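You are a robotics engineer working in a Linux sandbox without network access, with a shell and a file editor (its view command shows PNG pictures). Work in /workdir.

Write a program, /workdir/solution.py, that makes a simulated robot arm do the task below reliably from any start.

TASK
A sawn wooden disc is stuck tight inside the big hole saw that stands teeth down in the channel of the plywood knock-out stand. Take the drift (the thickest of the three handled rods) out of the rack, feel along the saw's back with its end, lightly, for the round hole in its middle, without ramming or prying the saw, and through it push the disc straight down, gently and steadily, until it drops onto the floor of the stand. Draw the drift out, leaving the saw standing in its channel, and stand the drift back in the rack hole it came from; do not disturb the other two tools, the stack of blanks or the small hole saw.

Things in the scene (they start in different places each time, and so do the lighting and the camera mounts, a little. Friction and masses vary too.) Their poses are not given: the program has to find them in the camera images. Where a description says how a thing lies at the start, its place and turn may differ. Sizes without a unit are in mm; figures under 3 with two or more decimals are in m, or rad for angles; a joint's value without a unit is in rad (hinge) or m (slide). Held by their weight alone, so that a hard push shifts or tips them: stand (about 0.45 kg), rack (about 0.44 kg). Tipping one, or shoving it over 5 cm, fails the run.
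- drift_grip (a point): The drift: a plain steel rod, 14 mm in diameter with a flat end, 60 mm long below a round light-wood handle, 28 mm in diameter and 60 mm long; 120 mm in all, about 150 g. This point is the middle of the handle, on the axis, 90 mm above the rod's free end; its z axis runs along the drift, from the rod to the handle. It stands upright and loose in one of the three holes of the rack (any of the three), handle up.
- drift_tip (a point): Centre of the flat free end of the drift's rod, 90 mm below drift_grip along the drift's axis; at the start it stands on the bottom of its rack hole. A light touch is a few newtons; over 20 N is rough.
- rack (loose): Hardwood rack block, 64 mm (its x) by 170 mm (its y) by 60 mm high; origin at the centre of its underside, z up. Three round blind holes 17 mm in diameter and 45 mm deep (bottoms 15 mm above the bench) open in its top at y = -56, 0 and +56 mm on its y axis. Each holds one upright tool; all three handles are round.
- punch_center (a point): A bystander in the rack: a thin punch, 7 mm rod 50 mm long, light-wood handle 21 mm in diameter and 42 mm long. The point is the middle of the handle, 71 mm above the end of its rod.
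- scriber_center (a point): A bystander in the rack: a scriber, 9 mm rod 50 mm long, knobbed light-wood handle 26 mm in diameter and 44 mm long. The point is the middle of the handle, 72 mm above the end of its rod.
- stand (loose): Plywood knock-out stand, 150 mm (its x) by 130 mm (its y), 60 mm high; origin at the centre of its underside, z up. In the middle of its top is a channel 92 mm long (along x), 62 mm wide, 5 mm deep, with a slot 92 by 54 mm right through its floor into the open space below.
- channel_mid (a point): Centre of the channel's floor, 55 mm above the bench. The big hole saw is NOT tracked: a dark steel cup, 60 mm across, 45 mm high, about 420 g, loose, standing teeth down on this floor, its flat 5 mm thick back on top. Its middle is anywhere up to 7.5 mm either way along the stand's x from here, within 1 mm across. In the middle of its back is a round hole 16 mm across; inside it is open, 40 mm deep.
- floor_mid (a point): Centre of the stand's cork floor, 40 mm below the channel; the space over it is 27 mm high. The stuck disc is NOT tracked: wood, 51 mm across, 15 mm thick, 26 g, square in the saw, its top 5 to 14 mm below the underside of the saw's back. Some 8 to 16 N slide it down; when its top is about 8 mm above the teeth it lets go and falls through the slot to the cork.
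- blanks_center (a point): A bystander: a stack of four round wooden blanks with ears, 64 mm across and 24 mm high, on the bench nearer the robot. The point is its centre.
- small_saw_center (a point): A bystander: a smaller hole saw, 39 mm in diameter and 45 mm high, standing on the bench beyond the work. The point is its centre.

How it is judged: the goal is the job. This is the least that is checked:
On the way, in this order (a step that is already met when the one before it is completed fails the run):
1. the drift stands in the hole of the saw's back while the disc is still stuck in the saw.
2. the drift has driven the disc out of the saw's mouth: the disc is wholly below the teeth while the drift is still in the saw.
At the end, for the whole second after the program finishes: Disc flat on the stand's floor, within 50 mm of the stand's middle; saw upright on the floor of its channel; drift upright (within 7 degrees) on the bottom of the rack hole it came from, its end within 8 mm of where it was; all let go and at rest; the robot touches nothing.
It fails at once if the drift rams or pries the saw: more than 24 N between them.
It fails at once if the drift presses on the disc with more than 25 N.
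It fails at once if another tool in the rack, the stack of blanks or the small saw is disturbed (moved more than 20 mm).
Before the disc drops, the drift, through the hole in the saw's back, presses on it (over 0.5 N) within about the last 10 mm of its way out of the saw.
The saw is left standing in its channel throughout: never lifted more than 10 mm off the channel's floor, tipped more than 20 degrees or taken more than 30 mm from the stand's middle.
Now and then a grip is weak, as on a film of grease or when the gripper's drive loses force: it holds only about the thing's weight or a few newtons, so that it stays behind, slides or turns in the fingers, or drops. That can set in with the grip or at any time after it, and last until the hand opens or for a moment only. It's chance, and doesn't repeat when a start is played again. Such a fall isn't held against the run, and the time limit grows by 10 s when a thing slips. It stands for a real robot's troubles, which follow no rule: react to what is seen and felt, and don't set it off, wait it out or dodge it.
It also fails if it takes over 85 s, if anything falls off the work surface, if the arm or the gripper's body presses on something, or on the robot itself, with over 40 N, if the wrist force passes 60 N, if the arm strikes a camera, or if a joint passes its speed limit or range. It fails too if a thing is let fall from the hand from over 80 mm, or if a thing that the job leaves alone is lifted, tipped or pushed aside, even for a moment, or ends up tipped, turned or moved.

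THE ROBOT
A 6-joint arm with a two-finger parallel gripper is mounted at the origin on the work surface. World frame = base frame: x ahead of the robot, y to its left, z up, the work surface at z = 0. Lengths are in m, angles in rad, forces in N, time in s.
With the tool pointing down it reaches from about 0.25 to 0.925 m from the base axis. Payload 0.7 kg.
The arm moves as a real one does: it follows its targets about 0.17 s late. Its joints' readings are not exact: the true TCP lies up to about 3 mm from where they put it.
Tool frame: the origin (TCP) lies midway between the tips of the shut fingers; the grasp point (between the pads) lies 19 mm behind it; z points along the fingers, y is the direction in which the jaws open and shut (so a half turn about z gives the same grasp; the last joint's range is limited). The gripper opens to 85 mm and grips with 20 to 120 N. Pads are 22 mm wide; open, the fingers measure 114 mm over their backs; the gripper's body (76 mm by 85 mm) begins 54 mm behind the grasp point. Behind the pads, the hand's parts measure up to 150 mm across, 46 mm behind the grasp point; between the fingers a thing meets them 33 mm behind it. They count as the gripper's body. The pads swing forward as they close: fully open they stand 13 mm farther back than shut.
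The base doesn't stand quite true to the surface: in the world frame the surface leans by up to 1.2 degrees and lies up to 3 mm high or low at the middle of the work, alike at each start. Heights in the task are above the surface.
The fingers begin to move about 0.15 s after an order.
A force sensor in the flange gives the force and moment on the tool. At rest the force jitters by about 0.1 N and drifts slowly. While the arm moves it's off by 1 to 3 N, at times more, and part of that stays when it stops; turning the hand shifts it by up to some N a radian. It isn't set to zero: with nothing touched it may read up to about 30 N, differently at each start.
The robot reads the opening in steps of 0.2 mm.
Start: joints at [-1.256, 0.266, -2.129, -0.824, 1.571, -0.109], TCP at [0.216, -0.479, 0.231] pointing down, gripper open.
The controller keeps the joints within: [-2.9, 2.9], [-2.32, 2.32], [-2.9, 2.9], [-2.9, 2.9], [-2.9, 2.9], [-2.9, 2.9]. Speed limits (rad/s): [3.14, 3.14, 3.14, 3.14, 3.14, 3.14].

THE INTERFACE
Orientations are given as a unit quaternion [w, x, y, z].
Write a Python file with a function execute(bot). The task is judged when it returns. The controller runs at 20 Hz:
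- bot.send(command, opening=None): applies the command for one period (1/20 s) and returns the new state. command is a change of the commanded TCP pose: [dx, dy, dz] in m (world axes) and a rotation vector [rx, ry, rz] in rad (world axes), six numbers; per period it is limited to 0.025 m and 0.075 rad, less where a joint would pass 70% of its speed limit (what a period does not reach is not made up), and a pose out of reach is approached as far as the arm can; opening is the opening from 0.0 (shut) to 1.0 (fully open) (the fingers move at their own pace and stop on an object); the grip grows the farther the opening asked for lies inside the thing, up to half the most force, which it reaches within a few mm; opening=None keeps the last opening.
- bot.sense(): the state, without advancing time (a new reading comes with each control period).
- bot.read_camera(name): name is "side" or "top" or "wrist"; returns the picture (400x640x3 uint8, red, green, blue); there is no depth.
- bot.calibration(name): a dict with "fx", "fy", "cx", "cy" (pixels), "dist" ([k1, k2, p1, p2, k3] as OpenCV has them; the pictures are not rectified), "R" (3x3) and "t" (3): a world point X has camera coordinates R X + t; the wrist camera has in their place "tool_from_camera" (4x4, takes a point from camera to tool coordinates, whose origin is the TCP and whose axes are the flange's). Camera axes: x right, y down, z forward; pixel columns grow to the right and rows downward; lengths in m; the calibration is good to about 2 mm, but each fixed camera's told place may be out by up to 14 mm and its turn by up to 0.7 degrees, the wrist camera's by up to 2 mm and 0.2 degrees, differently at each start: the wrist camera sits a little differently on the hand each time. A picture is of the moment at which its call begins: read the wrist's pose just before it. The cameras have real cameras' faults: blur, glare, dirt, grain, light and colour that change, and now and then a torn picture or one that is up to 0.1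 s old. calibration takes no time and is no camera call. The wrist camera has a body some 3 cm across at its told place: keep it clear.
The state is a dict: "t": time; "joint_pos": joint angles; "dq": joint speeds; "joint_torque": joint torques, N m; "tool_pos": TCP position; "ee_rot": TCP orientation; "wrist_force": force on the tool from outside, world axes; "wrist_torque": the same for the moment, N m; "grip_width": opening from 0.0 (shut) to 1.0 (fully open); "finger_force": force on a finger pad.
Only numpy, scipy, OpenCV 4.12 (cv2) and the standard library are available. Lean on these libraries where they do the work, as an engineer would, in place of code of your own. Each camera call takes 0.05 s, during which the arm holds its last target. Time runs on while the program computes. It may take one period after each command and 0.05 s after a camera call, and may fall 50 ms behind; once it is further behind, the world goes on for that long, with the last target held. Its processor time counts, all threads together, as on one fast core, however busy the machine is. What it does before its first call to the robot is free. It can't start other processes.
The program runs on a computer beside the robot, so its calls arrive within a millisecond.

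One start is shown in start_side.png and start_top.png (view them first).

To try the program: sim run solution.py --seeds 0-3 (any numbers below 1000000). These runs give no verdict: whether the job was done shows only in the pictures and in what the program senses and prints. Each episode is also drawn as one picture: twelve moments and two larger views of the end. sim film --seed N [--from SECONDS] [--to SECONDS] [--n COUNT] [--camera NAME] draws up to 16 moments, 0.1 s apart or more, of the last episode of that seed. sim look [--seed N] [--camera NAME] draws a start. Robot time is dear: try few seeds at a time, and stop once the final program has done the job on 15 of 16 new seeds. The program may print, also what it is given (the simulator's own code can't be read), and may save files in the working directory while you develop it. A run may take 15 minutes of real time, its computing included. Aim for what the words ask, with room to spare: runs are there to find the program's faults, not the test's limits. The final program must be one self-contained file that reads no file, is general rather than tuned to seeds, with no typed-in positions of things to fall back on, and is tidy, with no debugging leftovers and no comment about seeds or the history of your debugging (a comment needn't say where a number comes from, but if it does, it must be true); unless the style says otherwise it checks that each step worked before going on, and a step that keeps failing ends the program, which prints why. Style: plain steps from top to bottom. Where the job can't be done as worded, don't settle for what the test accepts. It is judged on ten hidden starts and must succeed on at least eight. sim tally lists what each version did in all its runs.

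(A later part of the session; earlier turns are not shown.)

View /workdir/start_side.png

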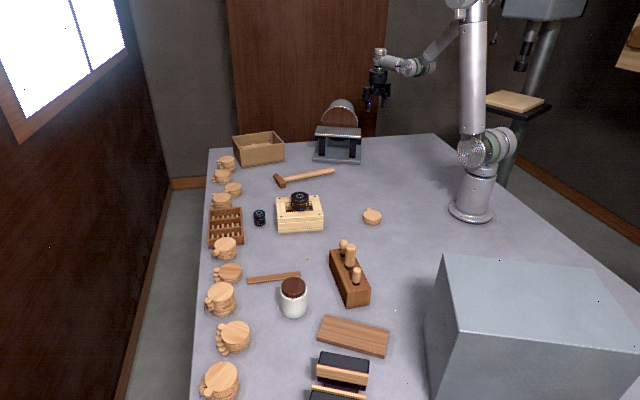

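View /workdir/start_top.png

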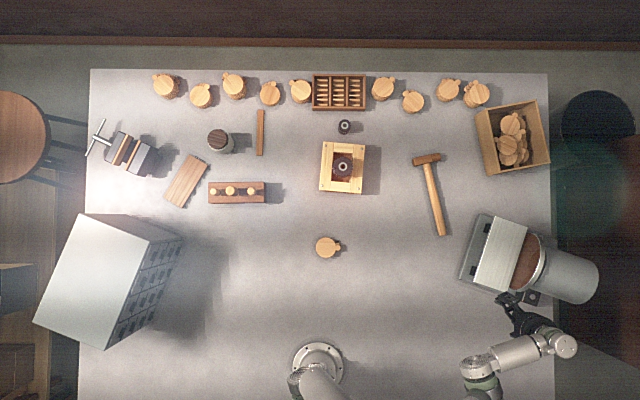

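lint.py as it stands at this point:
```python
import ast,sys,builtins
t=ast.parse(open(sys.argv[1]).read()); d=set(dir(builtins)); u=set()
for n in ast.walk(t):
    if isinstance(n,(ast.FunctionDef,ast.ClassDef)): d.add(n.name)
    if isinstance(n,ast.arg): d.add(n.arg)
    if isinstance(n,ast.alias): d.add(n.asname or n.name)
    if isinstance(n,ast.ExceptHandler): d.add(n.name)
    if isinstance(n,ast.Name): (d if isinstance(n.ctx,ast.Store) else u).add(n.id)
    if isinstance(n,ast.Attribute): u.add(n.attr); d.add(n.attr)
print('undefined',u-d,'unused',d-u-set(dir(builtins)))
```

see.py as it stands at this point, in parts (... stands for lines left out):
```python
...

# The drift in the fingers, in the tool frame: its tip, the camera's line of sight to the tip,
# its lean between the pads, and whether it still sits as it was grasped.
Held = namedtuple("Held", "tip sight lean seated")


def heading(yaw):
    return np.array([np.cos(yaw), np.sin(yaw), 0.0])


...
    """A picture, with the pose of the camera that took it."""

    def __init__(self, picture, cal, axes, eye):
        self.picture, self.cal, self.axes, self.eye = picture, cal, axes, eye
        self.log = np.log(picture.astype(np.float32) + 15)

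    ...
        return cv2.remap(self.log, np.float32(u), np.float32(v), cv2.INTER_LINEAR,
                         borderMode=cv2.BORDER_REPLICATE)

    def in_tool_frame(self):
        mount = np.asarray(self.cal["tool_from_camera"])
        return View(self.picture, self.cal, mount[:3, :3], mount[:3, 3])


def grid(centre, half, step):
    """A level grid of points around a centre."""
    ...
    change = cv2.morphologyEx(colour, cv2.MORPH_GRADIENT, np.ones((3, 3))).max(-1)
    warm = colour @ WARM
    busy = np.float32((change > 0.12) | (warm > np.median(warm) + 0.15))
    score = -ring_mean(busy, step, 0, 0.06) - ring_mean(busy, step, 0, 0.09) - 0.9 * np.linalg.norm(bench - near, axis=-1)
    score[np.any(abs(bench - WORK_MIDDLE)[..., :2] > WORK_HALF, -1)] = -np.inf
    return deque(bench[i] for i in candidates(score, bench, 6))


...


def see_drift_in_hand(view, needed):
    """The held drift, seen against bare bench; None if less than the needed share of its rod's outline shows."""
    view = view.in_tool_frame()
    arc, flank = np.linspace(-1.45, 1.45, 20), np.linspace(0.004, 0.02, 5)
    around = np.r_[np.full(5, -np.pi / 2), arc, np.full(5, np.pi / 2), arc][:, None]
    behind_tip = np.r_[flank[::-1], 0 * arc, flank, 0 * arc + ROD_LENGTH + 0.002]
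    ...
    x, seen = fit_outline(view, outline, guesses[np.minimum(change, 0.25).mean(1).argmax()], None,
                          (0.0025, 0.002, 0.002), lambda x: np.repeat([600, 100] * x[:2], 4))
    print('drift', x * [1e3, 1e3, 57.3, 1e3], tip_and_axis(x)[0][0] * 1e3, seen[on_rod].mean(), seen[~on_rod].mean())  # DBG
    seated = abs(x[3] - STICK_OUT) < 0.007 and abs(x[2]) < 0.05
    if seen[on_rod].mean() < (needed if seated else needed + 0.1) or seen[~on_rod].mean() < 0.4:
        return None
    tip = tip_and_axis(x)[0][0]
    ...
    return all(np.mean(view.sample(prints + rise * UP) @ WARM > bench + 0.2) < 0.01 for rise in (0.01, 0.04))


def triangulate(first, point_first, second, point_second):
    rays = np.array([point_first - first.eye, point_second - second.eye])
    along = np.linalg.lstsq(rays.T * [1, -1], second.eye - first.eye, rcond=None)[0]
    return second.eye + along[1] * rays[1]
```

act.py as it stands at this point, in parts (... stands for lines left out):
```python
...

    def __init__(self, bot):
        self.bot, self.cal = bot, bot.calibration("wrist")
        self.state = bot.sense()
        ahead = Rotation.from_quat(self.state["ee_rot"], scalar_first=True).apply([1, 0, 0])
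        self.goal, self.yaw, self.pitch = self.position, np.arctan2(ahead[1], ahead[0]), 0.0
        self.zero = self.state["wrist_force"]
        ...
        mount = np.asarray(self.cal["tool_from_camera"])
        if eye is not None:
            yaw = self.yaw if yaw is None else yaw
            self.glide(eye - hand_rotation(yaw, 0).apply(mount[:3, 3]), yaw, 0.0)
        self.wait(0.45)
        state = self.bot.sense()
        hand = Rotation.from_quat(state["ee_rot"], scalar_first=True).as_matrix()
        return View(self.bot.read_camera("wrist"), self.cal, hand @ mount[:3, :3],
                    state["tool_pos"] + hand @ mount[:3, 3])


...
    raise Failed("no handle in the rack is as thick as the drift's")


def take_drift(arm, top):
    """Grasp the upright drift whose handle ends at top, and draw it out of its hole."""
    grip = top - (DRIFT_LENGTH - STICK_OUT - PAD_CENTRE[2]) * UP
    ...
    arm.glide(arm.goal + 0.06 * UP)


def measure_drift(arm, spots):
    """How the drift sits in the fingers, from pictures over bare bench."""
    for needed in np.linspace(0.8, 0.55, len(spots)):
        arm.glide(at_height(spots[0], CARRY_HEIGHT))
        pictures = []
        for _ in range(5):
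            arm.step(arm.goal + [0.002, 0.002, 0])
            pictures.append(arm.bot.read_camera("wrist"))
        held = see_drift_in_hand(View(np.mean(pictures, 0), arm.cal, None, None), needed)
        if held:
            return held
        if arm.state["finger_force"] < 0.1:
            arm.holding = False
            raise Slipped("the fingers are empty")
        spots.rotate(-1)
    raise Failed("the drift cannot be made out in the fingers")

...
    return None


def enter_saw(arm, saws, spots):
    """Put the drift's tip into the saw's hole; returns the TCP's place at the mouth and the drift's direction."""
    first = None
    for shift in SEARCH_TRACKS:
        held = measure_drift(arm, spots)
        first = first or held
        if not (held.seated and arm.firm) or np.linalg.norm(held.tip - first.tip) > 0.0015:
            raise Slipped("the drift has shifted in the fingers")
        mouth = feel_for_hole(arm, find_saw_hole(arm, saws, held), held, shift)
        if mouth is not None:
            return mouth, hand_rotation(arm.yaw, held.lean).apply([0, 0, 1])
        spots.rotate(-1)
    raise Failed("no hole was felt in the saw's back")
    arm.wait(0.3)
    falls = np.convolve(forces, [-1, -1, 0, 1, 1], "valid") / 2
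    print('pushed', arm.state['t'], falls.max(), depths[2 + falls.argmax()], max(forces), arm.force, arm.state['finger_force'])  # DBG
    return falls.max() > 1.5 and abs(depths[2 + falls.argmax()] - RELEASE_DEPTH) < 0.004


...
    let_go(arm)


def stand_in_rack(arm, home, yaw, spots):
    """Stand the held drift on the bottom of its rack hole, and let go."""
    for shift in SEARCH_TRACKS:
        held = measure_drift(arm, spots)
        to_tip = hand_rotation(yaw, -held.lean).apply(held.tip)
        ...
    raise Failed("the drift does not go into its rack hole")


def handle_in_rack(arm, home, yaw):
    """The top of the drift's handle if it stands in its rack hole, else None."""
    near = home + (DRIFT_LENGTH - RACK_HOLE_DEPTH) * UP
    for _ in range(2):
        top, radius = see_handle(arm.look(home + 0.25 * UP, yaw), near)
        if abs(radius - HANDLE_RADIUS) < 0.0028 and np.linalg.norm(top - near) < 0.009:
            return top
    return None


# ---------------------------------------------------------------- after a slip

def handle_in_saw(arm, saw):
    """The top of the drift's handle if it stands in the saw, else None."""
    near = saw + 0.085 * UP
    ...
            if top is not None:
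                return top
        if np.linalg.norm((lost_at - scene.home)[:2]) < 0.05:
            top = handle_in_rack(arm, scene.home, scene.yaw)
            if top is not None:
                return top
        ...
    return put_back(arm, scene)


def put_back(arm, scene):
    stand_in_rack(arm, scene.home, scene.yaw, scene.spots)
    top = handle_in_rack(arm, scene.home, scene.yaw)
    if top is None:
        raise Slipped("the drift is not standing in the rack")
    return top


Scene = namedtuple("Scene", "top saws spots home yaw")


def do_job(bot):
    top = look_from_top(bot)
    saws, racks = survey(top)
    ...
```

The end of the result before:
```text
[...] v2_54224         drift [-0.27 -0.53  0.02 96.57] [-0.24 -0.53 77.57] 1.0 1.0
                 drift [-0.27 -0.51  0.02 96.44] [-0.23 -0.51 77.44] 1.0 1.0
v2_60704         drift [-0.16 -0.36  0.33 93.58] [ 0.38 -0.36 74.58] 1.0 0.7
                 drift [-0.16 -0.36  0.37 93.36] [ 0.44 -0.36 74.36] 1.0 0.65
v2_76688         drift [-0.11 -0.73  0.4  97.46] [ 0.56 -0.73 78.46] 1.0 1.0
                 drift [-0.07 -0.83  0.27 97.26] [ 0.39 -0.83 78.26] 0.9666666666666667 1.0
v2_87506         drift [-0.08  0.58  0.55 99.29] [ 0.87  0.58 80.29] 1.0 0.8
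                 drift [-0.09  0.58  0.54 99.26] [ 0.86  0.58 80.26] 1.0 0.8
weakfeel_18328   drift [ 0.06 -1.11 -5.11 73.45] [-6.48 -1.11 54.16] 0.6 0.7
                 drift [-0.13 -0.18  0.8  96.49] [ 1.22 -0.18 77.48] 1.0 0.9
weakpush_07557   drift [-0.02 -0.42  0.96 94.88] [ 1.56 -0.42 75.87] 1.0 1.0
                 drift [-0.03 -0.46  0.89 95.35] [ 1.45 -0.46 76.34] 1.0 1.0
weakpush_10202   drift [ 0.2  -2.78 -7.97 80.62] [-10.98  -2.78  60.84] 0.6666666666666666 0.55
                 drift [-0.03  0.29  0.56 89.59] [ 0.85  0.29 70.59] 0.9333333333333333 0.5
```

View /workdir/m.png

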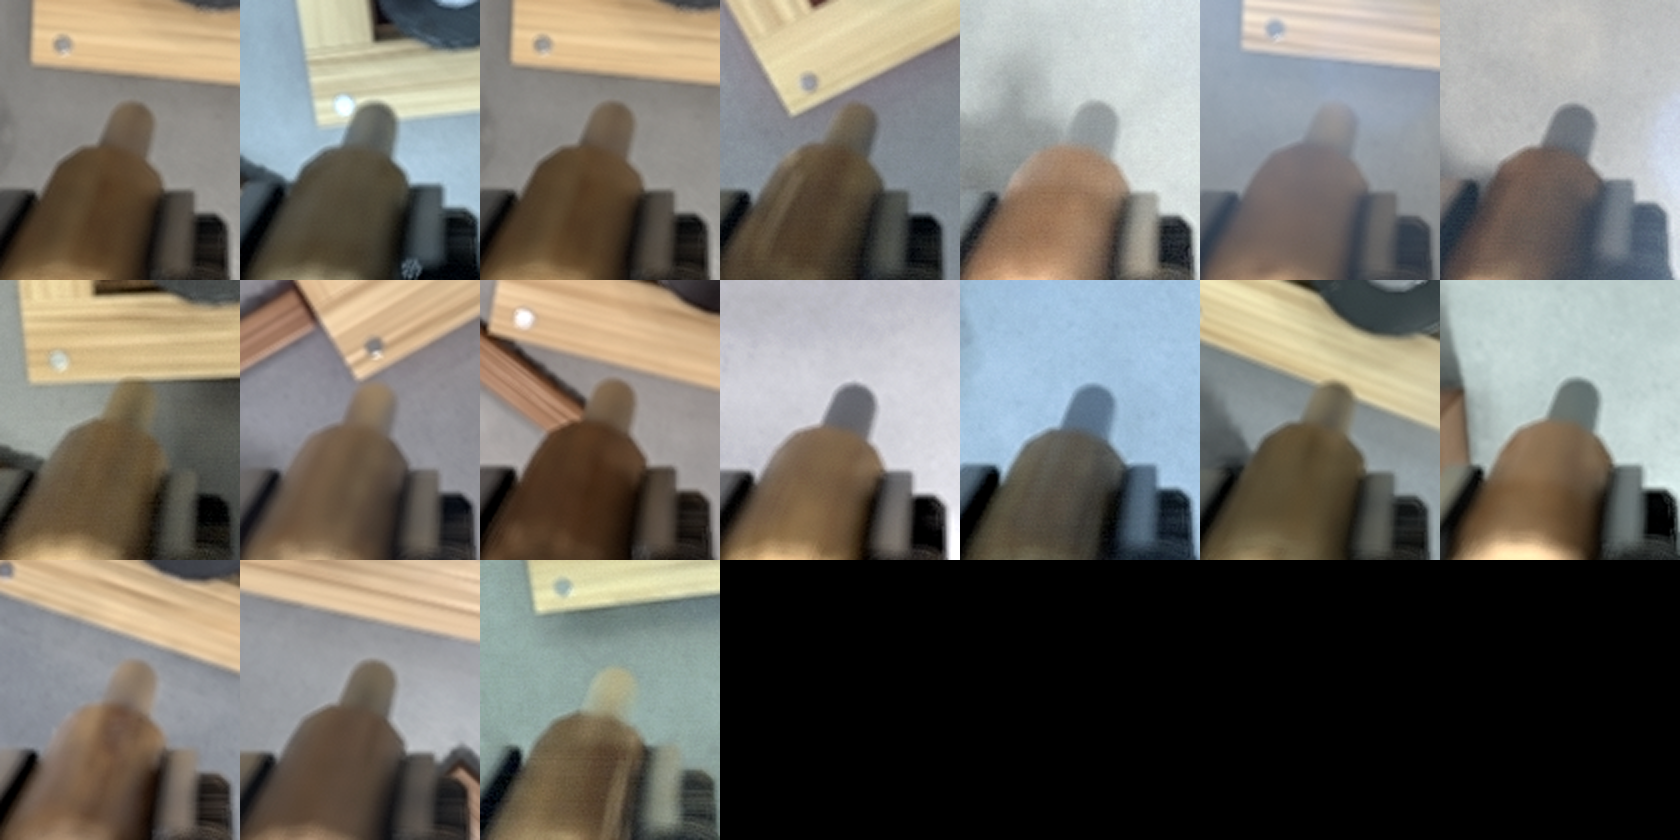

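```bash
cd /workdir; python3 - <<'E'
def rep(a,b):
    global s
    assert a in s,a
    s=s.replace(a,b)
s=open('see.py').read()
rep('''
    def in_tool_frame(self):
        mount = np.asarray(self.cal["tool_from_camera"])
        return View(self.picture, self.cal, mount[:3, :3], mount[:3, 3])
''','')
rep("self.picture, self.cal, self.axes, self.eye = picture, cal, axes, eye","self.cal, self.axes, self.eye = cal, axes, eye")
rep('''    """The held drift, seen against bare bench; None if less than the needed share of its rod's outline shows."""
    view = view.in_tool_frame()
''','''    """The held drift, from a view in the tool frame; None unless the needed share of its rod's outline shows."""
''')
rep("< 0.007 and abs(x[2])","< 0.008 and abs(x[2])")
rep("(needed if seated else needed + 0.1)","(needed if seated else max(needed, 0.8))")
rep("    return deque(bench[i] for i in candidates(score, bench, 6))","    return [bench[i] for i in candidates(score, bench, 4)]")
rep("    score = -ring_mean(busy, step, 0, 0.06) - ring_mean(busy, step, 0, 0.09) - 0.9 * np.linalg.norm(bench - near, axis=-1)\n","    clutter = ring_mean(busy, step, 0, 0.06) + ring_mean(busy, step, 0, 0.09)\n    score = -clutter - 0.9 * np.linalg.norm(bench - near, axis=-1)\n")
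rep('''Held = namedtuple("Held", "tip sight lean seated")
''','''Held = namedtuple("Held", "tip sight lean seated")
# What is known of the bench: the first top view, likely places of the saw, places over which to
# look at the held drift, the mouth of the drift's rack hole, and the hand's yaw for the job.
Scene = namedtuple("Scene", "top saws spots home yaw")
''')
rep("def triangulate(first, point_first, second, point_second):\n",'''def triangulate(first, point_first, second, point_second):
    """Where the lines of sight through a point of each view meet."""
''')
open('see.py','w').write(s)

s=open('act.py').read()
rep('''        self.state = bot.sense()
        ahead''','''        self.mount = np.asarray(self.cal["tool_from_camera"])
        self.state = bot.sense()
        ahead''')
rep('''        mount = np.asarray(self.cal["tool_from_camera"])
        if eye''','''        if eye''')
rep("apply(mount[:3, 3]), yaw","apply(self.mount[:3, 3]), yaw")
rep('''hand @ mount[:3, :3],
                    state["tool_pos"] + hand @ mount[:3, 3])''','''hand @ self.mount[:3, :3],
                    state["tool_pos"] + hand @ self.mount[:3, 3])''')
rep('''def measure_drift(arm, spots):
    """How the drift sits in the fingers, from pictures over bare bench."""
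    for needed in np.linspace(0.8, 0.55, len(spots)):
        arm.glide(at_height(spots[0], CARRY_HEIGHT))''','''def measure_drift(arm, scene):
    """How the drift sits in the fingers; a spot over which it cannot be made out is tried last next time."""
    for needed in np.linspace(0.85, 0.6, len(scene.spots)):
        arm.glide(at_height(scene.spots[0], CARRY_HEIGHT), scene.yaw)''')
rep("        held = see_drift_in_hand(View(np.mean(pictures, 0), arm.cal, None, None), needed)","        held = see_drift_in_hand(View(np.mean(pictures, 0), arm.cal, arm.mount[:3, :3], arm.mount[:3, 3]), needed)")
rep("    spots.rotate(-1)","    scene.spots.rotate(-1)")
rep("measure_drift(arm, spots)","measure_drift(arm, scene)")
rep("def enter_saw(arm, saws, spots)","def enter_saw(arm, scene)")
rep("find_saw_hole(arm, saws, held), held","find_saw_hole(arm, scene.saws, held), held")
rep('''def stand_in_rack(arm, home, yaw, spots):
    """Stand the held drift on the bottom of its rack hole, and let go."""
''','''def lower_into_rack(arm, scene):
    """Stand the held drift on the bottom of its rack hole, and let go."""
    home, yaw = scene.home, scene.yaw
''')
rep('''def handle_in_rack(arm, home, yaw):''','''def handle_in_rack(arm, scene):''')
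rep("    near = home + (DRIFT_LENGTH - RACK_HOLE_DEPTH) * UP\n    for _ in range(2):\n        top, radius = see_handle(arm.look(home + 0.25 * UP, yaw), near)","    near = scene.home + (DRIFT_LENGTH - RACK_HOLE_DEPTH) * UP\n    for height in (0.25, 0.24):\n        top, radius = see_handle(arm.look(scene.home + height * UP, scene.yaw), near)")
a=s.index("def put_back"); 
s=s[:a]
rep('''

# ---------------------------------------------------------------- after a slip''','''

def put_back(arm, scene):
    """Stand the drift in the rack and see that it stays there; returns the top of its handle."""
    lower_into_rack(arm, scene)
    top = handle_in_rack(arm, scene)
    if top is None:
        raise Slipped("the drift is not standing in the rack")
    return top


# ---------------------------------------------------------------- after a slip''')
rep("handle_in_rack(arm, scene.home, scene.yaw)","handle_in_rack(arm, scene)")
rep('''def take_drift(arm, top):''','''def viewing_spots(arm, top, rack, saw, yaw):
    """Places over which the held drift's rod shows well.

    The rod mirrors what is around it, so it shows best with the stand's wood on the camera's side
    and bench behind it; bare bench is the second choice.
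    """
    to_camera = unit(at_height(hand_rotation(yaw, 0).apply(arm.mount[:3, 3]), 0))
    bare = bare_spots(top, (rack + saw) / 2)
    return deque([saw - 0.09 * to_camera, bare[0], saw - 0.065 * to_camera, *bare[1:]])


def take_drift(arm, top):''')
rep('''    return falls.max() > 1.5 and abs(depths[2 + falls.argmax()] - RELEASE_DEPTH) < 0.004''','''    released_at = depths[2 + falls.argmax()]
    print(f"Pushed with up to {max(forces):.1f} N; the force fell by {falls.max():.1f} N "
          f"{1000 * released_at:.0f} mm below the saw's back.")
    return falls.max() > 1.5 and abs(released_at - RELEASE_DEPTH) < 0.004''')
s+='''# ---------------------------------------------------------------- the job

def do_job(bot):
    # 1. Find the saw, the rack and the drift.
    top = look_from_top(bot)
    saws, racks = survey(top)
    arm = Arm(bot)
    rack, yaw = find_rack(arm, racks, saws[0])
    home, handle = find_drift(arm, rack, yaw)
    scene = Scene(top, saws, viewing_spots(arm, top, rack, saws[0], yaw), home, yaw)

    disc_out = False
    for _ in range(5):
        try:
            # After a slip, first get the drift standing where it can be taken afresh.
            if handle is None:
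                handle = recover(arm, scene)
                in_rack = np.linalg.norm((handle - home)[:2]) < 0.02
                if in_rack and disc_out:
                    return
                # Only with the disc gone can the drift have sunk this far into the saw.
                disc_out = disc_out or (not in_rack and handle[2] < SAW_TOP + DRIFT_LENGTH - PUSH_DEPTH)

            # 2. Take the drift.
            take_drift(arm, handle)

            if not disc_out:
                # 3. Feel for the hole in the saw's back.
                mouth, axis = enter_saw(arm, scene)

                # 4. Push the disc out.
                disc_out = push_disc(arm, mouth, axis)
                if not (disc_out and arm.firm):
                    leave_in_saw(arm, mouth, axis)
                    raise Slipped("the grip gave way during the push")

                # 5. Draw the drift out.
                draw_out(arm)

            # 6. Stand it back in the rack.
            put_back(arm, scene)
            return
        except Slipped as slip:
            print(f"Setback: {slip}.")
            handle = None
    raise Failed("five tries in a row went wrong")


def execute(bot):
    try:
        do_job(bot)
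        print("Done: the disc is out and the drift is back in the rack.")
    except Failed as why:
        print(f"Stopped: {why}.")
'''
open('act.py','w').write(s)
E
cat > build.sh <<'E'
cat see.py act.py | grep -v '# DBG' > solution.py; python3 lint.py solution.py; awk 'length>120{print FILENAME": "FNR" long"}' solution.py
E
sh build.sh; cat solution.py
```

```text
undefined set() unused {'_', '__init__', 'execute'}
"""Knock a stuck disc out of a hole saw with the drift, then stand the drift back in its rack."""
from collections import deque, namedtuple

import cv2
import numpy as np
from scipy.optimize import least_squares
from scipy.spatial.transform import Rotation

cv2.setNumThreads(1)

UP = np.array([0.0, 0.0, 1.0])
PERIOD = 0.05

# Sizes of the things, in m.
RACK_TOP, RACK_HOLE_DEPTH, RACK_HOLE_RADIUS, RACK_PITCH = 0.060, 0.045, 0.0085, 0.056
RACK_HALF = np.array([0.032, 0.085])
SAW_TOP, SAW_RING_RADIUS = 0.100, 0.0135    # a bright ring surrounds the hole in the saw's back
DRIFT_LENGTH, ROD_LENGTH, ROD_RADIUS, HANDLE_RADIUS = 0.120, 0.060, 0.007, 0.014
RELEASE_DEPTH = 0.037                       # of the disc's top below the saw's back when it lets go

# The part of the bench that is searched.
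WORK_MIDDLE, WORK_HALF = np.array([0.55, 0.0, 0.0]), np.array([0.21, 0.36])

# The hand, and how it is used.
FULL_OPENING, OPEN = 0.085, 0.055
PAD_CENTRE = np.array([0.0, 0.0, -0.019])   # in the tool frame
STICK_OUT = 0.095                           # from the pads' centre to the tip of a well-grasped drift
CARRY_HEIGHT = 0.225                        # of the TCP; clears the tools even if the drift slides down
ACCELERATION, TURN_RATE = 1.0, 1.3
SEARCH_TRACKS = (0.0, 0.0012, -0.0012)      # sideways shifts of successive slides towards a hole
PUSH_DEPTH = 0.048                          # of the tip below the saw's back
PIVOT_GRIP = 3.0                            # N: carries the drift but lets it swing

# Weights on the logarithms of red, green and blue.
BRIGHT = np.float32([1, 1, 1]) / 3
RED = np.float32([1, -0.7, -0.3])           # rack against bench
PALE = np.float32([-0.5, 1, 0])             # handle against rack
WARM = np.float32([1, 0, -1])               # wood against bench

# The drift in the fingers, in the tool frame: its tip, the camera's line of sight to the tip,
# its lean between the pads, and whether it still sits as it was grasped.
Held = namedtuple("Held", "tip sight lean seated")
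# What is known of the bench: the first top view, likely places of the saw, places over which to
# look at the held drift, the mouth of the drift's rack hole, and the hand's yaw for the job.
Scene = namedtuple("Scene", "top saws spots home yaw")


def heading(yaw):
    return np.array([np.cos(yaw), np.sin(yaw), 0.0])


def azimuth(point):
    return np.arctan2(point[1], point[0])


def unit(v):
    return v / np.linalg.norm(v, axis=-1, keepdims=True)


def at_height(point, z):
    return np.array([point[0], point[1], z])


# ---------------------------------------------------------------- seeing

class View:
    """A picture, with the pose of the camera that took it."""

    def __init__(self, picture, cal, axes, eye):
        self.cal, self.axes, self.eye = cal, axes, eye
        self.log = np.log(picture.astype(np.float32) + 15)

    def sample(self, points):
        """Log colour at which each of a 2-D array of points is seen."""
        cal = self.cal
        local = (points - self.eye) @ self.axes
        x, y = local[..., 0] / local[..., 2], local[..., 1] / local[..., 2]
        k1, k2, p1, p2, k3 = cal["dist"]
        r2 = x * x + y * y
        gain = 1 + r2 * (k1 + r2 * (k2 + r2 * k3))
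        u = cal["cx"] + cal["fx"] * (x * gain + 2 * p1 * x * y + p2 * (r2 + 2 * x * x))
        v = cal["cy"] + cal["fy"] * (y * gain + 2 * p2 * x * y + p1 * (r2 + 2 * y * y))
        return cv2.remap(self.log, np.float32(u), np.float32(v), cv2.INTER_LINEAR,
                         borderMode=cv2.BORDER_REPLICATE)


def grid(centre, half, step):
    """A level grid of points around a centre."""
    nx, ny = np.round(np.broadcast_to(half, 2) / step).astype(int)
    x, y = np.mgrid[-nx:nx + 1, -ny:ny + 1] * step
    return np.stack([x, y, 0 * x], -1) + centre


def mean_over(image, mask):
    return cv2.filter2D(image, -1, np.float32(mask / mask.sum()), borderType=cv2.BORDER_REPLICATE)


def ring_mean(image, step, inner, outer):
    r = np.linalg.norm(grid(0, outer + step, step), axis=-1)
    mask = np.clip((outer - r) / step + 0.5, 0, 1)
    if inner:
        mask -= np.clip((inner - r) / step + 0.5, 0, 1)
    return mean_over(image, mask)


def box_contrast(image, step, half, yaw, depth):
    """How far the image is higher within depth of a rectangle's outline than just outside it."""
    points = grid(0, np.linalg.norm(half + 0.015), step)
    beyond = np.maximum(abs(points @ heading(yaw)) - half[0], abs(points @ heading(yaw + np.pi / 2)) - half[1])
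    return (mean_over(image, (beyond < 0) & (beyond > -depth))
            - mean_over(image, (beyond > 0) & (beyond < 0.015)))


def peak(score):
    return np.unravel_index(score.argmax(), score.shape)


def fit_outline(view, outline, guess, colour, reaches, prior=lambda x: []):
    """Fit outline(x) -> (points, outward normals) to the edges across which the colour falls.

    With colour None any change of colour is an edge.
    Returns x and, for each point of the outline, whether an edge was found on it.
    """
    def across_sight(x):
        points, normals = outline(x)
        sight = unit(points - view.eye)
        return points, unit(normals - sight * np.sum(normals * sight, 1, keepdims=True))

    x, step = np.array(guess, float), 0.00025
    for reach in reaches:
        points, normals = across_sight(x)
        offsets = np.arange(-reach, reach + step / 2, step)
        strips = view.sample(points[:, None] + normals[:, None] * offsets[:, None])
        slope = np.gradient(cv2.GaussianBlur(strips, (0, 0), 1.5, sigmaY=0.7), axis=1)
        fall = np.linalg.norm(slope, axis=-1) if colour is None else -slope @ colour
        crest = np.maximum(fall - 0.7 * fall.max(1, keepdims=True), 0) + 1e-9
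        crest *= abs(offsets - offsets[fall.argmax(1), None]) < 0.001
        edges = points + normals * (crest @ offsets / crest.sum(1))[:, None]

        def misfit_mm(y):
            p, n = across_sight(y)
            return np.r_[1000 * np.sum((edges - p) * n, 1), prior(y)]

        fit = least_squares(misfit_mm, x, loss="cauchy", f_scale=max(0.3, 150 * reach),
                            x_scale="jac", max_nfev=10)
        x = fit.x
    return x, (abs(fit.fun[:len(points)]) < 0.7) & (fall.max(1) > 0.004)


def fit_circle(view, centre, radius, colour):
    """Centre and radius of a level circle, and the share of it that was seen."""
    spokes = np.array([heading(a) for a in np.linspace(0, 2 * np.pi, 48, endpoint=False)])
    x, seen = fit_outline(view, lambda x: (at_height(x, centre[2]) + x[2] * spokes, spokes),
                          [*centre[:2], radius], colour, (0.0025, 0.002))
    return at_height(x, centre[2]), x[2], seen.mean()


def fit_box(view, near, half, yaws, colour, step, free_height):
    """Centre and yaw of a level rectangle of the given colour, or None."""
    points = grid(near, half.max() + 0.065, step)
    image, close = view.sample(points) @ colour, np.linalg.norm(points - near, axis=-1) < 0.045
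    k, i, j = peak(np.array([box_contrast(image, step, half, yaw, 0.012) * close for yaw in yaws]))
    sides = np.repeat([[1, 0], [-1, 0], [0, 1], [0, -1]], 20, 0)
    border = (sides + sides[:, ::-1] * np.tile(np.linspace(-0.9, 0.9, 20), 4)[:, None]) * half

    def outline(x):
        axes = np.array([heading(x[3]), heading(x[3] + np.pi / 2)])
        return x[:3] + border @ axes, sides @ axes

    x, seen = fit_outline(view, outline, [*points[i, j], yaws[k]], colour, (0.006, 0.003, 0.002),
                          lambda x: [] if free_height else [1e4 * (x[2] - near[2])] * 8)
    return (x[:3], x[3]) if seen.mean() > 0.45 and abs(x[2] - near[2]) < 0.015 else None


def candidates(score, points, count=3):
    """Indices of the best few well-separated peaks of a score map."""
    score = score.copy()
    for _ in range(count):
        index = peak(score)
        yield index
        score[np.linalg.norm(points - points[index], axis=-1) < 0.08] = -np.inf


def saw_score(view, points, step):
    """High where a bright ring lies on a dark cup that has pale wood around it."""
    light = view.sample(points) @ BRIGHT
    cup = ring_mean(light, step, 0.016, 0.028)
    return np.minimum(2 * (ring_mean(light, step, 0.007, 0.013) - cup), ring_mean(light, step, 0.046, 0.064) - cup)


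def survey(top):
    """From the top picture: likely places of the saw, and likely places and turns of the rack."""
    step = 0.004
    bench = grid(WORK_MIDDLE, WORK_HALF + 0.1, step)
    inside = np.all(abs(bench - WORK_MIDDLE)[..., :2] <= WORK_HALF, -1)
    score = saw_score(top, bench + SAW_TOP * UP, step)
    saws = [at_height(bench[i], SAW_TOP) for i in candidates(np.where(inside, score, -np.inf), bench)]

    red = top.sample(bench + RACK_TOP * UP) @ RED
    green = top.sample(bench + 0.112 * UP)[..., 1]
    knobs = cv2.dilate(ring_mean(green, step, 0, 0.010) - ring_mean(green, step, 0.017, 0.026), np.ones((3, 3)))
    yaws, scores = np.radians(np.arange(-90, 90, 7.5)), []
    for yaw in yaws:
        pitch = RACK_PITCH * heading(yaw + np.pi / 2)[:2] / step
        row = [np.roll(knobs, np.round(k * pitch).astype(int), (0, 1)) for k in (-1, 0, 1)]
        scores.append(np.maximum(box_contrast(red, step, RACK_HALF, yaw, 0.032), 0)
                      * np.maximum(np.min(row, 0) + np.mean(row, 0), 0) * inside)
    racks = [(at_height(bench[i], RACK_TOP), yaws[np.argmax(scores, 0)[i]])
             for i in candidates(np.max(scores, 0), bench)]
    return saws, racks


def bare_spots(top, near):
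    """Stretches of bare, evenly lit bench, the best and nearest first."""
    step = 0.004
    bench = grid(WORK_MIDDLE, WORK_HALF + 0.1, step)
    colour = cv2.GaussianBlur(top.sample(bench), (0, 0), 1.0)
    change = cv2.morphologyEx(colour, cv2.MORPH_GRADIENT, np.ones((3, 3))).max(-1)
    warm = colour @ WARM
    busy = np.float32((change > 0.12) | (warm > np.median(warm) + 0.15))
    clutter = ring_mean(busy, step, 0, 0.06) + ring_mean(busy, step, 0, 0.09)
    score = -clutter - 0.9 * np.linalg.norm(bench - near, axis=-1)
    score[np.any(abs(bench - WORK_MIDDLE)[..., :2] > WORK_HALF, -1)] = -np.inf
    return [bench[i] for i in candidates(score, bench, 4)]


def see_handle(view, near):
    """Centre and apparent radius, at near's height, of a round handle seen from above (radius 0: none)."""
    step = 0.001
    points = grid(near, 0.034, step)
    pale, close = view.sample(points) @ PALE, np.linalg.norm(points - near, axis=-1) < 0.012
    radii = np.arange(0.008, 0.0171, 0.001)
    score = np.array([ring_mean(pale, step, r - 0.003, r) - ring_mean(pale, step, r, r + 0.003) for r in radii]) * close
    k, i, j = peak(score)
    centre, radius, seen = fit_circle(view, points[i, j], radii[k], PALE)
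    return centre, radius if seen > 0.45 and score.max() > 0.05 else 0.0


def see_saw_hole(view, near, reach):
    """Where the middle of the saw's bright ring is seen, at near's height, or None."""
    step = 0.001
    points = grid(near, reach + 0.028, step)
    light = view.sample(points) @ BRIGHT
    surround = np.maximum(ring_mean(light, step, 0, 0.006), ring_mean(light, step, 0.015, 0.027))
    score = (ring_mean(light, step, 0.0085, 0.0125) - surround) * (np.linalg.norm(points - near, axis=-1) < reach)
    centre, radius, seen = fit_circle(view, points[peak(score)], SAW_RING_RADIUS, BRIGHT)
    return centre if score.max() > 0.1 and seen > 0.7 and abs(radius - SAW_RING_RADIUS) < 0.0015 else None


def see_rack_hole(view, near):
    """Centre of an empty rack hole, at near's height, or None."""
    step = 0.001
    points = grid(near, 0.03, step)
    light = view.sample(points)[..., 0]
    score = ring_mean(light, step, 0.009, 0.012) - ring_mean(light, step, 0.005, 0.008)
    score *= np.linalg.norm(points - near, axis=-1) < 0.015
    centre, radius, seen = fit_circle(view, points[peak(score)], RACK_HOLE_RADIUS, np.float32([-1, 0, 0]))
    return centre if seen > 0.6 and 0.6 < radius / RACK_HOLE_RADIUS < 1.15 else None


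def see_drift_in_hand(view, needed):
    """The held drift, from a view in the tool frame; None unless the needed share of its rod's outline shows."""
    arc, flank = np.linspace(-1.45, 1.45, 20), np.linspace(0.004, 0.02, 5)
    around = np.r_[np.full(5, -np.pi / 2), arc, np.full(5, np.pi / 2), arc][:, None]
    behind_tip = np.r_[flank[::-1], 0 * arc, flank, 0 * arc + ROD_LENGTH + 0.002]
    on_rod = behind_tip < ROD_LENGTH
    radius = np.where(on_rod, ROD_RADIUS, HANDLE_RADIUS)[:, None]

    def tip_and_axis(x):
        """x: two sideways offsets at the pads, the lean between the pads, the stick-out."""
        x = np.asarray(x)[..., None, :]
        axis = np.sin(x[..., 2:3]) * [1, 0, 0] + np.cos(x[..., 2:3]) * [0, 0, 1]
        return PAD_CENTRE + x[..., :3] * [1, 1, 0] + x[..., 3:] * axis, axis

    def outline(x):
        tip, axis = tip_and_axis(x)
        side = unit(np.cross(axis, view.eye - tip))
        normals = np.cos(around) * np.cross(side, axis) + np.sin(around) * side
        return tip - behind_tip[:, None] * axis + radius * normals, normals

    # Leaning further from the camera than this, the rod would be hidden by the handle.
    guesses = np.array([(0, y, lean, STICK_OUT + slide) for y in (-0.002, 0, 0.002)
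                        for lean in np.arange(-0.075, 0.7, 0.015) for slide in np.arange(-0.024, 0.037, 0.004)])
    points, normals = outline(guesses)
    change = view.sample(points - 0.0015 * normals) - view.sample(points + 0.0015 * normals)
    change = np.where(on_rod, np.linalg.norm(change, axis=-1), change @ WARM)
    x, seen = fit_outline(view, outline, guesses[np.minimum(change, 0.25).mean(1).argmax()], None,
                          (0.0025, 0.002, 0.002), lambda x: np.repeat([600, 100] * x[:2], 4))
    seated = abs(x[3] - STICK_OUT) < 0.008 and abs(x[2]) < 0.05
    if seen[on_rod].mean() < (needed if seated else max(needed, 0.8)) or seen[~on_rod].mean() < 0.4:
        return None
    tip = tip_and_axis(x)[0][0]
    sight = unit(tip - view.eye)
    if seated:      # the grasp then tells the tip's distance about as well as the picture does
        tip = tip + 0.5 * (STICK_OUT - x[3]) * sight / sight[2]
    return Held(tip, sight, x[2], seated)


def new_wood(before, after):
    """Places where the top camera sees wood that was not there before."""
    step = 0.004
    bench = grid(WORK_MIDDLE + HANDLE_RADIUS * UP, WORK_HALF + 0.08, step)
    old, new = (warm - np.median(warm) for warm in (view.sample(bench) @ WARM for view in (before, after)))
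    score = ring_mean(new - np.maximum(cv2.dilate(old, np.ones((3, 3))), 0), step, 0, 0.02)
    return [bench[i] for i in candidates(score, bench, 2)]


def see_lying_drift(view, near):
    """Middle of the handle of a drift that lies on the bench and the yaw of its rod, or None."""
    step, half = 0.002, np.array([(DRIFT_LENGTH - ROD_LENGTH) / 2, HANDLE_RADIUS])
    found = fit_box(view, near, half, np.radians(np.arange(0, 180, 6)), WARM, step, free_height=False)
< truncated lines 313-495 >
...ots(arm, top, rack, saw, yaw):
    """Places over which the held drift's rod shows well.

    The rod mirrors what is around it, so it shows best with the stand's wood on the camera's side
    and bench behind it; bare bench is the second choice.
    """
    to_camera = unit(at_height(hand_rotation(yaw, 0).apply(arm.mount[:3, 3]), 0))
    bare = bare_spots(top, (rack + saw) / 2)
    return deque([saw - 0.09 * to_camera, bare[0], saw - 0.065 * to_camera, *bare[1:]])


def take_drift(arm, top):
    """Grasp the upright drift whose handle ends at top, and draw it out of its hole."""
    grip = top - (DRIFT_LENGTH - STICK_OUT - PAD_CENTRE[2]) * UP
    arm.step(width=OPEN)
    arm.glide(top + 0.015 * UP)
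    # The grip is reached from below: the hand swerves when the joints reverse, which would drag the rack.
    arm.glide(grip - 0.0045 * UP, speed=0.1)
    arm.wait(0.25)
    arm.creep(grip - 0.002 * UP, 0.006, axis=UP)
    arm.wait(0.2)
    arm.wait(0.6, width=0.0)
    if not arm.firm:
        raise Slipped("the fingers have no firm hold of the handle")
    arm.holding = True
    draw_out(arm)


def draw_out(arm, depth=0.048):
    """Lift the held drift straight out of the hole it stands in."""
    start = arm.position
    arm.creep(start + 0.002 * UP, 0.005, axis=UP)
    arm.creep(start + depth * UP, 0.04, axis=UP)
    arm.rise()


def let_go(arm):
    arm.holding = False
    arm.wait(0.6, width=OPEN)
    arm.glide(arm.goal + 0.06 * UP)


def measure_drift(arm, scene):
    """How the drift sits in the fingers; a spot over which it cannot be made out is tried last next time."""
    for needed in np.linspace(0.85, 0.6, len(scene.spots)):
        arm.glide(at_height(scene.spots[0], CARRY_HEIGHT), scene.yaw)
        pictures = []
        for _ in range(5):
            arm.step(arm.goal + [0.002, 0.002, 0])
            pictures.append(arm.bot.read_camera("wrist"))
        held = see_drift_in_hand(View(np.mean(pictures, 0), arm.cal, arm.mount[:3, :3], arm.mount[:3, 3]), needed)
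        if held:
            return held
        if arm.state["finger_force"] < 0.1:
            arm.holding = False
            raise Slipped("the fingers are empty")
        scene.spots.rotate(-1)
    raise Failed("the drift cannot be made out in the fingers")


def find_saw_hole(arm, saws, held):
    """Centre of the hole in the saw's back, from one view straight above it and one from beside the tip."""
    for near in [saws[0], *saws]:
        first = arm.look(near + 0.26 * UP)
        seen_first = see_saw_hole(first, near, 0.04)
        if seen_first is None:
            continue
        arm.glide(seen_first - 0.016 * heading(arm.yaw) + 0.02 * UP - arm.rotation.apply(held.tip))
        second = arm.look()
        seen_second = see_saw_hole(second, seen_first, 0.01)
        if seen_second is not None:
            hole = triangulate(first, seen_first, second, seen_second)
            if abs(hole[2] - SAW_TOP) < 0.012:
                return hole
        arm.rise()
    raise Failed("the hole in the saw's back was not found")


def slide_into_hole(arm, aim, way):
    """Slide the resting tip along way until it is past aim; True if it sinks into a hole."""
    rest = arm.position[2]
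    for _ in range(round(6 / PERIOD)):
        if arm.position[2] < rest - 0.0015:
            return True
        if (arm.position - aim) @ way > 0.003 or np.linalg.norm(arm.force) > 12:
            break
        if arm.force[2] > 1.5:
            arm.step(arm.goal + PERIOD * (0.003 * way - 0.0005 * (arm.force[2] < 2.5) * UP))
        else:
            arm.step(arm.goal - way * ((arm.goal - arm.position) @ way) - 0.003 * PERIOD * UP)
    return False


def feel_for_hole(arm, hole, held, shift):
    """Rest the tip beside a hole and slide it in, on a track that is shift outward of where the hole was seen.

    Returns the TCP's place with the tip at the hole's mouth, or None if no hole was felt.
    """
    # Sliding round the base's axis leaves the joints that carry the touch at rest, so the touch stays light.
    outward = unit(at_height(hole, 0))
    way = np.cross(UP, outward)
    aim = hole - arm.rotation.apply(held.tip) + shift * outward
    sight, margin = arm.rotation.apply(held.sight), 0.004 if held.seated else 0.008
    for _ in range(2):
        beside = aim - 0.004 * way
        arm.glide(beside - 0.006 * way + (margin + 0.008) * UP)
        arm.glide(beside + (margin + 0.003) * UP)
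        arm.tare()
        arm.creep(beside + margin * UP, 0.005, 3.0)
        if not arm.touch(beside - (margin + 0.001) * UP):
            if held.seated:     # it cannot be that far off, so it has given way in the fingers
                break
            return at_height(arm.position, aim[2])
        # The height of the touch tells how far along the camera's line of sight the tip really is.
        correction = sight * (arm.position[2] - aim[2]) / sight[2]
        aim = aim + correction
        if abs(correction @ outward) < 0.0007:
            found = slide_into_hole(arm, aim, way)
            if found:
                return at_height((arm.position + aim) / 2, aim[2])
            break
        arm.glide(arm.position + 0.012 * UP)
    draw_out(arm, 0.012)
    return None


def enter_saw(arm, scene):
    """Put the drift's tip into the saw's hole; returns the TCP's place at the mouth and the drift's direction."""
    first = None
    for shift in SEARCH_TRACKS:
        held = measure_drift(arm, scene)
        first = first or held
        if not (held.seated and arm.firm) or np.linalg.norm(held.tip - first.tip) > 0.0015:
            raise Slipped("the drift has shifted in the fingers")
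        mouth = feel_for_hole(arm, find_saw_hole(arm, scene.saws, held), held, shift)
        if mouth is not None:
            return mouth, hand_rotation(arm.yaw, held.lean).apply([0, 0, 1])
        scene.spots.rotate(-1)
    raise Failed("no hole was felt in the saw's back")


def push_disc(arm, mouth, axis):
    """Push at a steady pace until the tip is below the saw's teeth; True if the disc let go where it should."""
    depths, forces = np.arange(0.002, PUSH_DEPTH + 0.0005, 0.001), []
    stiff = False
    for depth in depths:
        end = mouth + depth * axis
        if not stiff and arm.creep(end, 0.007, 9.0, axis):
            arm.step(arm.goal - 0.001 * axis)       # takes back the distance by which the arm lags
            stiff = True
        if stiff and arm.creep(end, 0.002, 18.5, axis):
            draw_out(arm, depth + 0.005)
            raise Slipped("the drift meets something that does not give way")
        stiff = stiff and arm.force[2] > 3.0
        forces.append(arm.force[2])
    arm.wait(0.3)
    falls = np.convolve(forces, [-1, -1, 0, 1, 1], "valid") / 2
    released_at = depths[2 + falls.argmax()]
    print(f"Pushed with up to {max(forces):.1f} N; the force fell by {falls.max():.1f} N "
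          f"{1000 * released_at:.0f} mm below the saw's back.")
    return falls.max() > 1.5 and abs(released_at - RELEASE_DEPTH) < 0.004


def leave_in_saw(arm, mouth, axis):
    """Let go of the drift once it rests on the disc, or with its handle on the saw's back."""
    arm.creep(mouth + (ROD_LENGTH + 0.001) * axis, 0.005, 3.0, axis)
    let_go(arm)


def lower_into_rack(arm, scene):
    """Stand the held drift on the bottom of its rack hole, and let go."""
    home, yaw = scene.home, scene.yaw
    for shift in SEARCH_TRACKS:
        held = measure_drift(arm, scene)
        to_tip = hand_rotation(yaw, -held.lean).apply(held.tip)
        margin = 0.004 if held.seated else 0.008
        arm.glide(home + 0.08 * UP - to_tip, yaw, -held.lean)
        # Seen just beside the tip, the hole shares the tip's errors of calibration.
        arm.glide(home + (margin + 0.016) * UP - 0.012 * heading(yaw) - to_tip)
        seen = see_rack_hole(arm.look(), home)
        hole = home if seen is None else seen
        mouth = hole - to_tip
        arm.glide(mouth + (margin + 0.016) * UP)
        arm.glide(mouth + (margin + 0.003) * UP)
        arm.tare()
        if arm.creep(mouth - margin * UP, 0.005, 3.0):
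            arm.glide(arm.position + 0.012 * UP)
            mouth = feel_for_hole(arm, hole, held, shift)
            if mouth is None:
                scene.spots.rotate(-1)
                continue
        arm.creep(mouth - (RACK_HOLE_DEPTH - margin - 0.003) * UP, 0.02, 6.0)
        arm.creep(mouth - (RACK_HOLE_DEPTH + 2 * margin) * UP, 0.004, 2.5)
        if mouth[2] - arm.position[2] > 0.6 * RACK_HOLE_DEPTH:
            let_go(arm)
            return
        draw_out(arm)
    raise Failed("the drift does not go into its rack hole")


def handle_in_rack(arm, scene):
    """The top of the drift's handle if it stands in its rack hole, else None."""
    near = scene.home + (DRIFT_LENGTH - RACK_HOLE_DEPTH) * UP
    for height in (0.25, 0.24):
        top, radius = see_handle(arm.look(scene.home + height * UP, scene.yaw), near)
        if abs(radius - HANDLE_RADIUS) < 0.0028 and np.linalg.norm(top - near) < 0.009:
            return top
    return None


def put_back(arm, scene):
    """Stand the drift in the rack and see that it stays there; returns the top of its handle."""
    lower_into_rack(arm, scene)
    top = handle_in_rack(arm, scene)
    if top is None:
        raise Slipped("the drift is not standing in the rack")
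    return top


# ---------------------------------------------------------------- after a slip

def handle_in_saw(arm, saw):
    """The top of the drift's handle if it stands in the saw, else None."""
    near = saw + 0.085 * UP
    first = arm.look(near + 0.2 * UP)
    seen_first, radius = see_handle(first, near)
    if radius < 0.0112:
        return None
    second = arm.look(seen_first + 0.2 * UP + 0.035 * heading(arm.yaw))
    seen_second, radius = see_handle(second, seen_first)
    top = triangulate(first, seen_first, second, seen_second)
    return top if radius and ROD_LENGTH - 0.012 < top[2] - saw[2] < DRIFT_LENGTH + 0.01 else None


def find_lying_drift(arm, top_before):
    """Middle of the fallen drift's handle, the yaw of its rod, and the view in which it was found."""
    arm.glide(0.32 * heading(azimuth(arm.goal)) + 0.32 * UP)
    arm.wait(0.2)
    for near in new_wood(top_before, look_from_top(arm.bot)):
        view = arm.look(at_height(near, 0.33))
        found = see_lying_drift(view, near)
        if found:
            return *found, view
    raise Failed("the fallen drift was not found")


def grip_on_bench(arm, point, yaw, height):
    """Come down from height until the fingertips feel the bench, and close them just above it."""
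    twist = (yaw - azimuth(point) + np.pi) % (2 * np.pi) - np.pi
    arm.glide(at_height(point, max(height, min(arm.goal[2], 0.15))), azimuth(point) + np.clip(twist, -2.75, 2.55))
    arm.glide(at_height(point, height))
    arm.tare()
    if arm.creep(at_height(point, 0.008), 0.025, 5.0) or not arm.creep(at_height(point, -0.02), 0.007, 3.0):
        arm.rise()
        raise Failed("the fingers cannot get down to the fallen drift")
    arm.creep(arm.position + 0.004 * UP, 0.01, axis=UP)
    arm.wait(0.6, width=0.0)


def pick_up_lying_drift(arm, middle, rod_yaw, view):
    """Pinch the handle's end lightly and raise it, so that the drift swings upright between the pads."""
    rod, height = heading(rod_yaw), 0.07
    pinch = middle - 0.019 * rod
    if not room_for_fingers(view, pinch, rod_yaw):
        on_rod, pull = middle + 0.045 * rod, 0.04 * rod
        if not all(room_for_fingers(view, p, rod_yaw) for p in (on_rod, on_rod + pull, pinch + pull)):
            raise Failed("the fallen drift lies too close to other things")
        grip_on_bench(arm, on_rod, rod_yaw, height)
        arm.glide(arm.goal + pull, speed=0.08)
        arm.wait(0.6, width=OPEN)
        pinch, height = pinch + pull, 0.012
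    grip_on_bench(arm, pinch, rod_yaw, height)
    if not arm.firm:
        raise Slipped("the fingers have no firm hold of the fallen drift")
    arm.holding, width, start = True, arm.width + 0.001, arm.goal
    reach = DRIFT_LENGTH - 0.011
    for angle in np.r_[np.zeros(14), np.linspace(0, np.pi / 2, 36), np.full(8, np.pi / 2)]:
        width += np.clip(1e-5 * (arm.state["finger_force"] - PIVOT_GRIP), -1e-4, 1e-4)
        arm.step(start + reach * (np.sin(angle) * UP + (1 - np.cos(angle)) * rod), width=width)
    arm.wait(0.4, width=0.0)


def recover(arm, scene):
    """Get the drift standing in the rack or the saw, with the hand clear; returns the top of its handle."""
    if not arm.holding:
        lost_at = arm.position
        arm.wait(0.4, width=OPEN)
        arm.rise()
        if np.linalg.norm((lost_at - scene.saws[0])[:2]) < 0.05:
            top = handle_in_saw(arm, at_height(lost_at, SAW_TOP))
            if top is not None:
                return top
        if np.linalg.norm((lost_at - scene.home)[:2]) < 0.05:
            top = handle_in_rack(arm, scene)
            if top is not None:
                return top
        pick_up_lying_drift(arm, *find_lying_drift(arm, scene.top))
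    arm.rise()
    return put_back(arm, scene)


# ---------------------------------------------------------------- the job

def do_job(bot):
    # 1. Find the saw, the rack and the drift.
    top = look_from_top(bot)
    saws, racks = survey(top)
    arm = Arm(bot)
    rack, yaw = find_rack(arm, racks, saws[0])
    home, handle = find_drift(arm, rack, yaw)
    scene = Scene(top, saws, viewing_spots(arm, top, rack, saws[0], yaw), home, yaw)

    disc_out = False
    for _ in range(5):
        try:
            # After a slip, first get the drift standing where it can be taken afresh.
            if handle is None:
                handle = recover(arm, scene)
                in_rack = np.linalg.norm((handle - home)[:2]) < 0.02
                if in_rack and disc_out:
                    return
                # Only with the disc gone can the drift have sunk this far into the saw.
                disc_out = disc_out or (not in_rack and handle[2] < SAW_TOP + DRIFT_LENGTH - PUSH_DEPTH)

            # 2. Take the drift.
            take_drift(arm, handle)

            if not disc_out:
                # 3. Feel for the hole in the saw's back.
                mouth, axis = enter_saw(arm, scene)

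                # 4. Push the disc out.
                disc_out = push_disc(arm, mouth, axis)
                if not (disc_out and arm.firm):
                    leave_in_saw(arm, mouth, axis)
                    raise Slipped("the grip gave way during the push")

                # 5. Draw the drift out.
                draw_out(arm)

            # 6. Stand it back in the rack.
            put_back(arm, scene)
            return
        except Slipped as slip:
            print(f"Setback: {slip}.")
            handle = None
    raise Failed("five tries in a row went wrong")


def execute(bot):
    try:
        do_job(bot)
        print("Done: the disc is out and the drift is back in the rack.")
    except Failed as why:
        print(f"Stopped: {why}.")
```

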